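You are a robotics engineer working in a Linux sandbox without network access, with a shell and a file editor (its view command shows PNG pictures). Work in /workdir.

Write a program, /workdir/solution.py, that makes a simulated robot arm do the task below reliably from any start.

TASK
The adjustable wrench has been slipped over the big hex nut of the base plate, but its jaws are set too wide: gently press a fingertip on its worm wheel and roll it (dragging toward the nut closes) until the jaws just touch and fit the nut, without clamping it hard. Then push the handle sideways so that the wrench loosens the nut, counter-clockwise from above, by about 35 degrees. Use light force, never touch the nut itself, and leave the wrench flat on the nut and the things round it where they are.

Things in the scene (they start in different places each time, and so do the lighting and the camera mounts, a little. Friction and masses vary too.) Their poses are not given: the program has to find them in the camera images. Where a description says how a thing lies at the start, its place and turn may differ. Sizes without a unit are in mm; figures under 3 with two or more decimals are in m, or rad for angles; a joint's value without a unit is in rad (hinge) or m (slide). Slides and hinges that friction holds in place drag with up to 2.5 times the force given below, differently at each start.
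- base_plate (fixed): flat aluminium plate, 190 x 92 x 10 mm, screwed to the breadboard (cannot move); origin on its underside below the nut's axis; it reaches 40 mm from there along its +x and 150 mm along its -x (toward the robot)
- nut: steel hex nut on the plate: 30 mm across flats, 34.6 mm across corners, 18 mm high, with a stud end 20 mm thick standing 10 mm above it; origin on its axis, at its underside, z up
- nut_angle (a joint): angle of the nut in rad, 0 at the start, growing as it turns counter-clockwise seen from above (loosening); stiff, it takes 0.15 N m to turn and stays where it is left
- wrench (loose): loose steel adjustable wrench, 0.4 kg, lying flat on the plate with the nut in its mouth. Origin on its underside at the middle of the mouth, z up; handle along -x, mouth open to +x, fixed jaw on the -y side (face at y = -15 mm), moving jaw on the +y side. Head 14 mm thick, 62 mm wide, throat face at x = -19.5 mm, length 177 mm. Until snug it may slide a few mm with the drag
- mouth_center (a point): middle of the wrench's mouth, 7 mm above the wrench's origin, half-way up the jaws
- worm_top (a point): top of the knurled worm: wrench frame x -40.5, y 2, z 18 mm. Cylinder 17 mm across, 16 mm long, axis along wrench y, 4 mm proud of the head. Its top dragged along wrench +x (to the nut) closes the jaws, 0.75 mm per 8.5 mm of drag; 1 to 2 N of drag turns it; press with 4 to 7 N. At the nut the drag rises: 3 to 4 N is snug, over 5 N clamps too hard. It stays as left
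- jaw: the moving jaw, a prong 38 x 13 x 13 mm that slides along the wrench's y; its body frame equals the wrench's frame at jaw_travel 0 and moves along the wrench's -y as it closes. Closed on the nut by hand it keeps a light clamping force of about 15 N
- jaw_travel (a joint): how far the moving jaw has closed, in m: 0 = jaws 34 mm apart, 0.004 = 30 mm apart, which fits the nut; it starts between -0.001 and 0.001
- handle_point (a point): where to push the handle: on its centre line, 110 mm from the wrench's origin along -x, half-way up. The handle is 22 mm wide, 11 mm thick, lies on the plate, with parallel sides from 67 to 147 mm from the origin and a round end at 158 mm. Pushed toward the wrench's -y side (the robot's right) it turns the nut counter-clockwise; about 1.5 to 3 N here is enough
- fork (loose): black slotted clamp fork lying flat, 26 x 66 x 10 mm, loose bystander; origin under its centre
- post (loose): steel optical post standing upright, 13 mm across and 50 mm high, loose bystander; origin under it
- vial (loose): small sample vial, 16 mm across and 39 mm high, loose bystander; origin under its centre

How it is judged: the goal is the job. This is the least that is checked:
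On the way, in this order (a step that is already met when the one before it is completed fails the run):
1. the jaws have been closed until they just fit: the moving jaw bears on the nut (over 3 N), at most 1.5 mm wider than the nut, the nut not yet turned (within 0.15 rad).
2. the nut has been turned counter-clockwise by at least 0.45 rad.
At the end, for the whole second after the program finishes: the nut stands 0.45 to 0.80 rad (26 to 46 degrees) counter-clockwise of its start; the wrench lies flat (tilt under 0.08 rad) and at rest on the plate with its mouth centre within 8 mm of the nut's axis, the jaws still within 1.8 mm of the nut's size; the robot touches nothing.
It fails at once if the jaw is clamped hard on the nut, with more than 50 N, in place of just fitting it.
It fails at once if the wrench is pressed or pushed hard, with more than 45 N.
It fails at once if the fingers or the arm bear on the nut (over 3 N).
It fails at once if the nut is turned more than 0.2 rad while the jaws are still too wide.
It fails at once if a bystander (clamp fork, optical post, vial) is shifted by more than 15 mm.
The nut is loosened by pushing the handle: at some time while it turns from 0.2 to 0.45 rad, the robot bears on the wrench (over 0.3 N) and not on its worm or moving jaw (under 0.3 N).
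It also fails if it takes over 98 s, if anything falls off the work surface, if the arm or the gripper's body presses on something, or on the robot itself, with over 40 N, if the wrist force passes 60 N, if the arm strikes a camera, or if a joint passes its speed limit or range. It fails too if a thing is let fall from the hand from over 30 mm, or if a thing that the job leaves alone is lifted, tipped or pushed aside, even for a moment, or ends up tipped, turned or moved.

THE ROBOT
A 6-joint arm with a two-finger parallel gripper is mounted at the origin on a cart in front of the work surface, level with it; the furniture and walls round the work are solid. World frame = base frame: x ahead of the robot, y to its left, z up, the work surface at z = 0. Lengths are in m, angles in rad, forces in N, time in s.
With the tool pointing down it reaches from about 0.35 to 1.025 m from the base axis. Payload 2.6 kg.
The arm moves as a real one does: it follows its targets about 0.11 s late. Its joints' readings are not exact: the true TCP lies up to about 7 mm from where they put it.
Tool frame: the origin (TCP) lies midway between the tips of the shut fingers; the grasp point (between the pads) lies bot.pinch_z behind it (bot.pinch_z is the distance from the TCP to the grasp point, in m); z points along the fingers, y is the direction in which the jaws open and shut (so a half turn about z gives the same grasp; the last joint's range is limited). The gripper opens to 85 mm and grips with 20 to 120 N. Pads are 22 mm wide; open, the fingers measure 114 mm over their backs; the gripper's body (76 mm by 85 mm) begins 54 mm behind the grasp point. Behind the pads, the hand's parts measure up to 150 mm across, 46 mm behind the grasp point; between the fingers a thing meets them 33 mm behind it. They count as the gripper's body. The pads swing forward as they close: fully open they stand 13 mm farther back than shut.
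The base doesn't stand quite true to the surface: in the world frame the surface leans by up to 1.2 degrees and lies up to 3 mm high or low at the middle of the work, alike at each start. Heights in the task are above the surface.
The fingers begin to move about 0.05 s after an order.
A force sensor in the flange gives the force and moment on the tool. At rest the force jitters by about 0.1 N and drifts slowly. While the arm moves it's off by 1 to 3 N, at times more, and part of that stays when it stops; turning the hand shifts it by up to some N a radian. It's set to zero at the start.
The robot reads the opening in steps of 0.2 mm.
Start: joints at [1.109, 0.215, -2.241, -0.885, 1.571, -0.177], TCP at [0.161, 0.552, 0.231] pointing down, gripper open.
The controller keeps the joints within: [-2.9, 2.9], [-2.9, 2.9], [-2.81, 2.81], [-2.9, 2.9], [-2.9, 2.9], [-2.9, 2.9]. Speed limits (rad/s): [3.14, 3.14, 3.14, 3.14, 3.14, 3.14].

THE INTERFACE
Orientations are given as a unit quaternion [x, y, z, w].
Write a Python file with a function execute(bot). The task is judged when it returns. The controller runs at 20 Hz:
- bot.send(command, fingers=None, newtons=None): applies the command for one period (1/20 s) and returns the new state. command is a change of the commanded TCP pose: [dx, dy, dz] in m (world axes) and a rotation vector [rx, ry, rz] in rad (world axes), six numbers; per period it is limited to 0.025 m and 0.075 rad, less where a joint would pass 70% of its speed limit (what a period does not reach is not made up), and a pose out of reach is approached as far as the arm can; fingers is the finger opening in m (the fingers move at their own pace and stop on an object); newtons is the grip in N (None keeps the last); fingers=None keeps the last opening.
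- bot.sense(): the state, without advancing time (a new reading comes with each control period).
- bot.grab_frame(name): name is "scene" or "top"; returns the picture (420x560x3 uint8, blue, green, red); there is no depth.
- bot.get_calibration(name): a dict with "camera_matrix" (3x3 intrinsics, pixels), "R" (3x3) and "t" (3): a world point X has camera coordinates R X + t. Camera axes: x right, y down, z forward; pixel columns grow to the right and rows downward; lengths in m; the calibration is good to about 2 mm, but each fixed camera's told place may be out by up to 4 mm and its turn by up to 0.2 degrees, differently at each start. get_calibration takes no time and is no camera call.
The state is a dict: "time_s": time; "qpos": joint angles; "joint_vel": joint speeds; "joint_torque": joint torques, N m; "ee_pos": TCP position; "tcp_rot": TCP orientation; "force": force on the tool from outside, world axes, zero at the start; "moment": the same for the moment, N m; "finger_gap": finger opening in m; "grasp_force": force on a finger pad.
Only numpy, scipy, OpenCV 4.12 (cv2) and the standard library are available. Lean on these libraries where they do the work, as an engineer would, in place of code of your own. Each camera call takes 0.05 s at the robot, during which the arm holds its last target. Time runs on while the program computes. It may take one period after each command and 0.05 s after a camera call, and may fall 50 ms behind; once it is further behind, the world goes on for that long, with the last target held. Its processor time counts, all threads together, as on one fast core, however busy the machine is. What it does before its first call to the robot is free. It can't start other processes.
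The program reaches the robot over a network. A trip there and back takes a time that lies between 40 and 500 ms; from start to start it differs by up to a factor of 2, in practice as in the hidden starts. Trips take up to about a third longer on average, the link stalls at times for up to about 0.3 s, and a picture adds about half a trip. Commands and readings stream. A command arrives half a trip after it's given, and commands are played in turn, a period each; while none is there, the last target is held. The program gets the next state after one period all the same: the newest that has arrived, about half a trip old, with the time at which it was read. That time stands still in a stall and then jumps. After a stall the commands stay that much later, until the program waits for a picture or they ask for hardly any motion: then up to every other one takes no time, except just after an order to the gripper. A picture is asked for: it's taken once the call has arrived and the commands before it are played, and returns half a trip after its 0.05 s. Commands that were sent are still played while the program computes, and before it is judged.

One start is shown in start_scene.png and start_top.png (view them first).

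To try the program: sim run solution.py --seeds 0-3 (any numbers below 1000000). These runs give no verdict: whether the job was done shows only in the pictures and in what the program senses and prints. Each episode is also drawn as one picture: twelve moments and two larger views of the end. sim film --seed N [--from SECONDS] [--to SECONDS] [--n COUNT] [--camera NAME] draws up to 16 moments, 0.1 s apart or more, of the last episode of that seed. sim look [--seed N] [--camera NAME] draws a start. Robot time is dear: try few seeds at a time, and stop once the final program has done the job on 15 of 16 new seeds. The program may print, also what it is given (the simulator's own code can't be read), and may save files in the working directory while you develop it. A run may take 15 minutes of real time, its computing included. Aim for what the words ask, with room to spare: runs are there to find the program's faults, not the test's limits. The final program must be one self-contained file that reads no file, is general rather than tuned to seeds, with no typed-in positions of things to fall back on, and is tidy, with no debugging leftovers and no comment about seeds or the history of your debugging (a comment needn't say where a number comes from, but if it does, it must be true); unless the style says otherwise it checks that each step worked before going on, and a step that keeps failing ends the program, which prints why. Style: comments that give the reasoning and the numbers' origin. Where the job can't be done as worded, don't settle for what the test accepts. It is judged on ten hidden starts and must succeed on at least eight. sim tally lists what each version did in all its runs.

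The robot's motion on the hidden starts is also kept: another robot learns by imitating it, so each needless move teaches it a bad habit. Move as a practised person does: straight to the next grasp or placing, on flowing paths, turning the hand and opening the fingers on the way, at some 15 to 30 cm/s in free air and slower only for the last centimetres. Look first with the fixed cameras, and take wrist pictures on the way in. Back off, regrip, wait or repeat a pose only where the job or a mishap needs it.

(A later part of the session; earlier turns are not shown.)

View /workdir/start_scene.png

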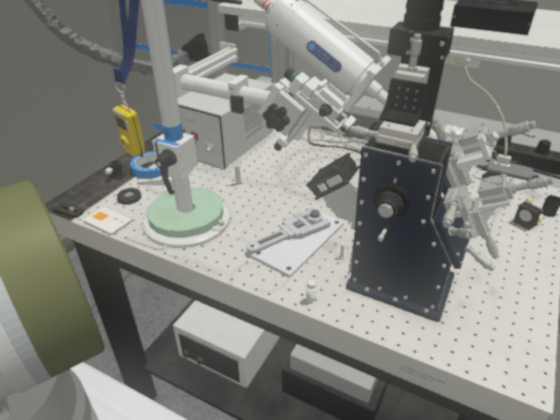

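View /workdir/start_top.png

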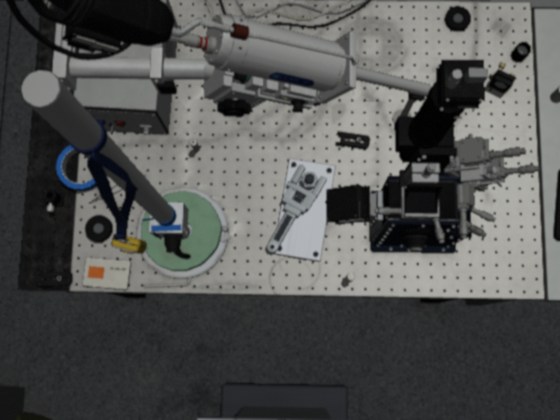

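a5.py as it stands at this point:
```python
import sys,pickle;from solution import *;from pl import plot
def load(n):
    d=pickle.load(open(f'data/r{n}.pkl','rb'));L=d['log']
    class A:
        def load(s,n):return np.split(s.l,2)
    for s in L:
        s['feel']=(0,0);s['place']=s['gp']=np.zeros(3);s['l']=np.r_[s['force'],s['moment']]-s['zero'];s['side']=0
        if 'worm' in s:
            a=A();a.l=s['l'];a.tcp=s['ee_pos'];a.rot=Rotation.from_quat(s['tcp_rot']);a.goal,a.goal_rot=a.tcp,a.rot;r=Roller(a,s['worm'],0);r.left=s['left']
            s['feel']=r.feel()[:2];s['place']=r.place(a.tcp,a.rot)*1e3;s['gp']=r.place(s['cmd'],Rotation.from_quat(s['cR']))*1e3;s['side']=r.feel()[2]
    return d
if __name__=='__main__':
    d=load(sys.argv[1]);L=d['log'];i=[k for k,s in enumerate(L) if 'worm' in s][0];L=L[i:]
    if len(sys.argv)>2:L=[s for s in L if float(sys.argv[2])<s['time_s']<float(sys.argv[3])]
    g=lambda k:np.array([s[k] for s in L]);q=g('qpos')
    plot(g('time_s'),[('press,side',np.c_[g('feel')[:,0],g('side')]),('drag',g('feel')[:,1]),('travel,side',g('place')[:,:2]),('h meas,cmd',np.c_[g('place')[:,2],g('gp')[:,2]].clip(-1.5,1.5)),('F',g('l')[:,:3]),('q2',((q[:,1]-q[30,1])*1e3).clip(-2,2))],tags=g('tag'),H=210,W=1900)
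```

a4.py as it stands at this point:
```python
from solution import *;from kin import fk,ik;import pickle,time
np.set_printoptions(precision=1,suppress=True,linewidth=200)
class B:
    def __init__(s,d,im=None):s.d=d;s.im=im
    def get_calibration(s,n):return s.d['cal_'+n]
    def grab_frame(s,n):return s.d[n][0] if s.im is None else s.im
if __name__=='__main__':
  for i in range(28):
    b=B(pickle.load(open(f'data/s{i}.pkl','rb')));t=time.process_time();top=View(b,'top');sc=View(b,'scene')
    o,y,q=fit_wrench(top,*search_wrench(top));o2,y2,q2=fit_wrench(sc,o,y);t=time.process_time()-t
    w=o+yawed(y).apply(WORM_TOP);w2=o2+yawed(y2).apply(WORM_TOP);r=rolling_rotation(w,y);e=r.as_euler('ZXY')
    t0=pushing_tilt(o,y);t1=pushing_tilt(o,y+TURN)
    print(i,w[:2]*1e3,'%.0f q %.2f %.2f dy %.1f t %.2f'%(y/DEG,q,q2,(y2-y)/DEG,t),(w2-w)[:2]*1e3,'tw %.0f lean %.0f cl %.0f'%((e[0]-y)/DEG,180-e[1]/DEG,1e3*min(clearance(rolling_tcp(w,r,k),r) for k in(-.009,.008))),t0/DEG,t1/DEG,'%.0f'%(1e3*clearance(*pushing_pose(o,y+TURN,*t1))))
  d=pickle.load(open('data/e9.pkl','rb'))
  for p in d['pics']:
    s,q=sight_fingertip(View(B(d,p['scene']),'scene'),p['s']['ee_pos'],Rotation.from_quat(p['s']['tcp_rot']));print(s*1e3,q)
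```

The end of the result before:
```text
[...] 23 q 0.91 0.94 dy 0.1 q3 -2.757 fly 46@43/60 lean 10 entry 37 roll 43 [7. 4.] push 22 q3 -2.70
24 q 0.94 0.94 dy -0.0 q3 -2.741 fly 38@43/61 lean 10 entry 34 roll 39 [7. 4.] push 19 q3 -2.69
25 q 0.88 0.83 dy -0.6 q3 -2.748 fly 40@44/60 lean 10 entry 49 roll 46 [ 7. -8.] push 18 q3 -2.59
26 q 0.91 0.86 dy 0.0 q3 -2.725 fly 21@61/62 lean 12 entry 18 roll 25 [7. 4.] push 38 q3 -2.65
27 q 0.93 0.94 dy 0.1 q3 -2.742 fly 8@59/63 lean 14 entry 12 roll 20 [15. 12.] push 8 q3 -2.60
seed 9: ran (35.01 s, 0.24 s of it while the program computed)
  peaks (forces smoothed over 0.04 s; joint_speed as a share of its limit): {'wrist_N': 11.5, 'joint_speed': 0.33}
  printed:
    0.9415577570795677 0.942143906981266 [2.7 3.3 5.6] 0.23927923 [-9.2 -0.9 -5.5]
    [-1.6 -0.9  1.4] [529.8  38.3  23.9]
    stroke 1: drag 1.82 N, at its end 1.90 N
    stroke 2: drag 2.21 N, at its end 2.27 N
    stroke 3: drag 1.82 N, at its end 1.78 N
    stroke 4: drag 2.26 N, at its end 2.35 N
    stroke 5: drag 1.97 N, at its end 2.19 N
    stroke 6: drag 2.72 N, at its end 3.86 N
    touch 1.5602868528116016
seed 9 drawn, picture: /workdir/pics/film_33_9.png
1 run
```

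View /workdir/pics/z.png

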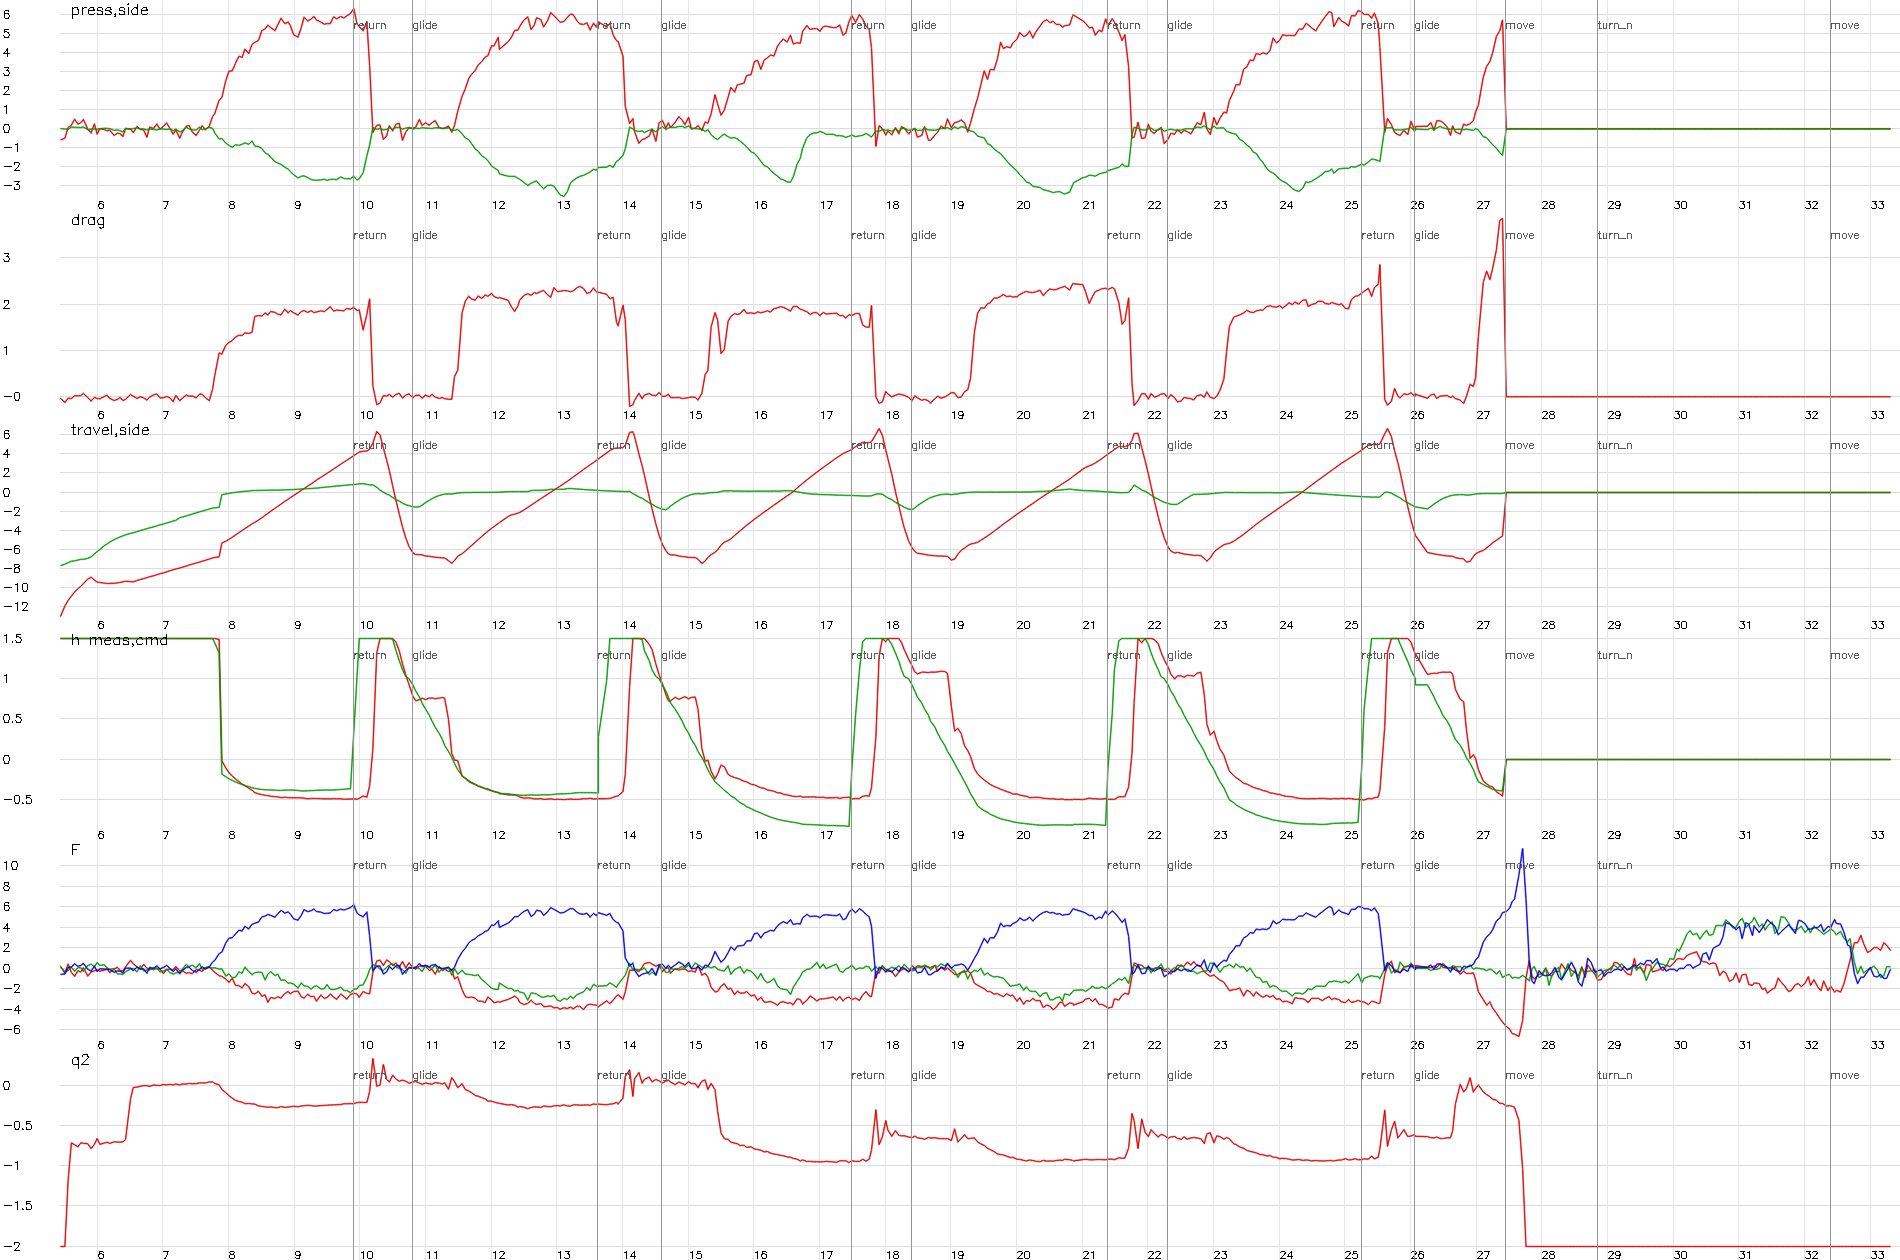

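```bash
cd /workdir; cat > a10.py <<'E'
from a5 import *;from a4 import B
np.set_printoptions(precision=2,suppress=True,linewidth=200)
d=load(9);L=d['log']
for s in L:
    if 26.8<s['time_s']<27.9:print(s['tag'],'%.2f'%s['time_s'],s['gp'],s['place'],np.array(s['feel']),s['ee_pos']*1e3,s['l'])
for s in L[::3]:
    if 28.7<s['time_s']:print(s['tag'],'%.2f'%s['time_s'],s['cmd']*1e3,s['ee_pos']*1e3,s['l'])
E=[]
for i in range(28):
    b=B(pickle.load(open(f'data/s{i}.pkl','rb')));top=View(b,'top');sc=View(b,'scene');r=[]
    for g in (1,1/2.2):
        top.grey**=g;sc.grey**=g;o,y,q=fit_wrench(top,*search_wrench(top));o2,y2,q=fit_wrench(sc,o,y);r.append(o2+yawed(y2).apply(WORM_TOP))
    E.append(yawed(-y).apply(r[1]-r[0])*1e3)
print(np.array(E).T[:2])
E
python3 a10.py
```

View /workdir/pics/film_33_9.png

```text
glide 26.84 [-5.38 -0.    0.03] [-7.28 -0.28  0.38] [0.19 0.  ] [521.22  32.66  25.16] [-0.47  0.09  0.16 -0.01  0.   -0.  ]
glide 26.90 [-5.25 -0.   -0.05] [-7.21 -0.26  0.02] [0.27 0.27] [521.31  32.66  24.81] [-0.48  0.34  0.24 -0.01  0.06 -0.03]
glide 26.95 [-5.13 -0.   -0.12] [-6.71 -0.2   0.06] [0.43 0.22] [521.81  32.63  24.88] [-0.41 -0.05  0.41 -0.02  0.05  0.  ]
glide 26.98 [-5.  -0.  -0.2] [-6.42 -0.15  0.01] [0.91 0.42] [522.11  32.62  24.85] [-1.08  0.06  0.85 -0.01  0.08 -0.  ]
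glide 27.02 [-4.88 -0.   -0.27] [-6.26 -0.13 -0.12] [1.25 1.3 ] [522.27  32.6   24.72] [-2.24  0.04  1.13  0.    0.26 -0.03]
glide 27.10 [-4.63 -0.   -0.31] [-6.07 -0.11 -0.27] [2.72 2.48] [522.47  32.59  24.6 ] [-3.01 -0.05  2.57 -0.06  0.51 -0.08]
glide 27.15 [-4.38 -0.01 -0.33] [-5.81 -0.11 -0.3 ] [3.28 2.72] [522.73  32.53  24.57] [-3.56 -0.19  3.11 -0.08  0.56 -0.08]
glide 27.20 [-4.13 -0.01 -0.35] [-5.53 -0.12 -0.33] [3.54 2.54] [523.    32.48  24.56] [-3.26 -0.05  3.37 -0.14  0.53 -0.07]
glide 27.24 [-3.88 -0.02 -0.37] [-5.27 -0.11 -0.34] [3.98 2.78] [523.26  32.43  24.57] [-3.84 -0.16  3.79 -0.17  0.59 -0.08]
glide 27.30 [-3.63 -0.04 -0.38] [-5.01 -0.11 -0.4 ] [4.86 3.18] [523.52  32.39  24.52] [-4.33 -0.53  4.65 -0.22  0.67 -0.11]
glide 27.35 [-3.38 -0.05 -0.39] [-4.75 -0.11 -0.43] [5.15 3.82] [523.77  32.34  24.51] [-4.84 -0.22  4.91 -0.25  0.81 -0.14]
glide 27.39 [-3.13 -0.07 -0.39] [-4.56 -0.11 -0.45] [5.71 3.86] [523.96  32.3   24.49] [-5.2  -0.87  5.46 -0.29  0.83 -0.13]
move 27.45 [0. 0. 0.] [0. 0. 0.] [0 0] [524.22  32.26  24.47] [-5.64 -0.65  5.57 -0.33  0.97 -0.18]
move 27.50 [0. 0. 0.] [0. 0. 0.] [0 0] [524.47  32.22  24.47] [-5.87 -0.56  5.86 -0.37  1.05 -0.19]
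move 27.54 [0. 0. 0.] [0. 0. 0.] [0 0] [524.56  32.2   24.45] [-6.34 -0.92  6.55 -0.39  1.14 -0.21]
move 27.57 [0. 0. 0.] [0. 0. 0.] [0 0] [524.69  32.18  24.44] [-6.38 -0.86  6.75 -0.41  1.16 -0.21]
move 27.64 [0. 0. 0.] [0. 0. 0.] [0 0] [524.66  32.16  24.35] [-6.61 -0.91  9.11 -0.44  1.14 -0.21]
move 27.70 [0. 0. 0.] [0. 0. 0.] [0 0] [524.55  32.15  24.21] [-5.05 -0.66 11.71 -0.5   0.81 -0.18]
move 27.75 [0. 0. 0.] [0. 0. 0.] [0 0] [524.32  32.15  24.45] [-0.9  -0.9   6.78 -0.44  0.07 -0.03]
move 27.80 [0. 0. 0.] [0. 0. 0.] [0 0] [523.67  32.57  24.91] [ 0.78 -1.19  0.66 -0.22 -0.18  0.02]
move 27.84 [0. 0. 0.] [0. 0. 0.] [0 0] [522.3   33.57  25.34] [-0.7  -0.04 -1.2  -0.    0.01 -0.  ]
move 27.88 [0. 0. 0.] [0. 0. 0.] [0 0] [521.71  34.36  26.42] [-1.    0.22 -1.46  0.02 -0.01 -0.  ]
move 28.80 [466.96  81.89  13.79] [465.61  81.42  19.08] [-0.54 -0.08 -0.34 -0.12 -0.27  0.  ]
turn_nut 28.94 [466.68  81.35  13.79] [465.57  81.59  14.14] [-0.5  -0.16 -0.73 -0.04 -0.07  0.01]
turn_nut 29.09 [465.98  80.    13.79] [466.41  81.62  13.52] [ 0.61  0.33 -0.14 -0.02 -0.04  0.  ]
turn_nut 29.24 [464.99  78.    13.79] [467.32  81.59  13.99] [-0.12  0.25  0.18  0.02  0.01 -0.  ]
turn_nut 29.40 [464.01  75.94  13.79] [468.41  79.93  14.69] [ 1.    0.25  0.37  0.01 -0.02 -0.02]
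turn_nut 29.55 [463.08  73.86  13.79] [465.65  78.24  14.21] [-0.46 -0.47  0.38  0.02  0.01 -0.02]
turn_nut 29.68 [462.19  71.76  13.79] [464.26  76.83  14.15] [-0.31 -0.04  0.49  0.02  0.02 -0.02]
turn_nut 29.84 [461.35  69.65  13.79] [462.75  73.74  13.75] [-0.18  0.41  0.15 -0.    0.    0.01]
turn_nut 30.00 [460.54  67.51  13.79] [461.85  71.08  13.74] [ 0.53  0.89 -0.07  0.11 -0.   -0.03]
turn_nut 30.15 [459.78  65.37  13.79] [461.13  69.17  13.77] [ 0.89  2.62  0.02  0.5  -0.11 -0.13]
turn_nut 30.29 [458.88  62.62  13.79] [460.33  66.99  13.78] [ 1.52  3.31  0.06  0.62 -0.06 -0.18]
turn_nut 30.44 [457.8   58.98  13.79] [459.42  64.39  13.77] [ 0.69  3.29  1.41  0.69  0.08 -0.21]
turn_nut 30.60 [456.63  54.42  13.79] [458.3   60.88  13.77] [ 0.56  3.34  1.97  0.74  0.28 -0.26]
turn_nut 30.75 [455.54  49.21  13.79] [457.12  56.67  13.76] [-0.26  4.18  3.11  0.78  0.49 -0.28]
turn_nut 30.90 [454.69  43.96  13.79] [455.94  51.7   13.77] [-1.07  3.98  4.15  0.78  0.6  -0.29]
turn_nut 31.04 [454.1   38.68  13.79] [455.    46.75  13.75] [-0.6   4.88  2.92  0.78  0.6  -0.29]
turn_nut 31.20 [453.75  33.37  13.79] [454.21  41.14  13.74] [-1.62  4.65  3.23  0.75  0.65 -0.29]
turn_nut 31.35 [453.64  28.05  13.79] [453.71  35.77  13.72] [-2.03  4.34  3.96  0.72  0.66 -0.27]
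turn_nut 31.50 [453.79  22.74  13.79] [453.47  30.41  13.71] [-2.01  4.55  4.33  0.72  0.8  -0.3 ]
turn_nut 31.63 [454.19  17.44  13.79] [453.47  25.63  13.7 ] [-1.31  5.06  3.58  0.69  0.84 -0.31]
turn_nut 31.79 [454.83  12.16  13.79] [453.72  19.94  13.71] [-2.11  3.86  3.99  0.66  0.88 -0.32]
turn_nut 31.94 [455.7    7.05  13.79] [454.22  14.58  13.7 ] [-1.76  4.13  4.64  0.63  0.9  -0.34]
turn_nut 32.08 [456.53   3.11  13.79] [454.93   9.57  13.68] [-1.65  3.49  3.85  0.59  0.92 -0.31]
turn_nut 32.24 [457.17   0.49  13.79] [455.85   4.66  13.67] [-2.15  3.58  4.29  0.57  0.96 -0.31]
move 32.39 [457.27  -0.12  13.8 ] [456.64   1.44  13.6 ] [-1.72  3.89  4.    0.56  0.96 -0.32]
move 32.54 [456.27   3.18  15.29] [457.1   -0.35  13.57] [-2.28  3.62  4.34  0.5   1.01 -0.33]
move 32.68 [456.25   7.85  21.79] [456.98  -0.38  13.64] [ 0.76  2.93  2.18  0.52  0.35 -0.15]
move 32.85 [457.79  12.34  33.01] [455.53   2.67  16.08] [ 3.25  0.23 -0.83  0.15  0.09 -0.03]
move 32.99 [459.71  15.35  43.3 ] [455.96   7.58  25.4 ] [ 1.71  0.03  0.11  0.15  0.09 -0.03]
move 33.15 [461.01  16.93  49.64] [455.99  12.43  37.72] [ 1.79 -0.88 -0.56  0.16  0.09 -0.02]
move 33.30 [461.5   17.47  51.95] [458.51  15.35  46.41] [ 1.78  0.19 -0.05  0.14  0.07 -0.03]
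[[ 0.08  0.33 -0.11  0.02 -0.12 -0.39  0.73 -0.06 -0.36  0.15  1.86  0.25  0.2   0.37 -0.11 -0.37  0.09  0.12 -0.16  0.4   0.11  0.47 -0.36  0.05  0.02  0.2   0.1   0.01]
 [-0.11 -0.12 -0.09 -0.29 -0.01 -0.06 -0.03 -0.04  0.09 -0.08  3.29  0.03  0.01 -0.15 -0.2  -0.29  0.05 -0.22 -0.25 -0.08  0.1   0.19 -0.13  0.23  0.01 -0.03 -0.04  0.1 ]]
```

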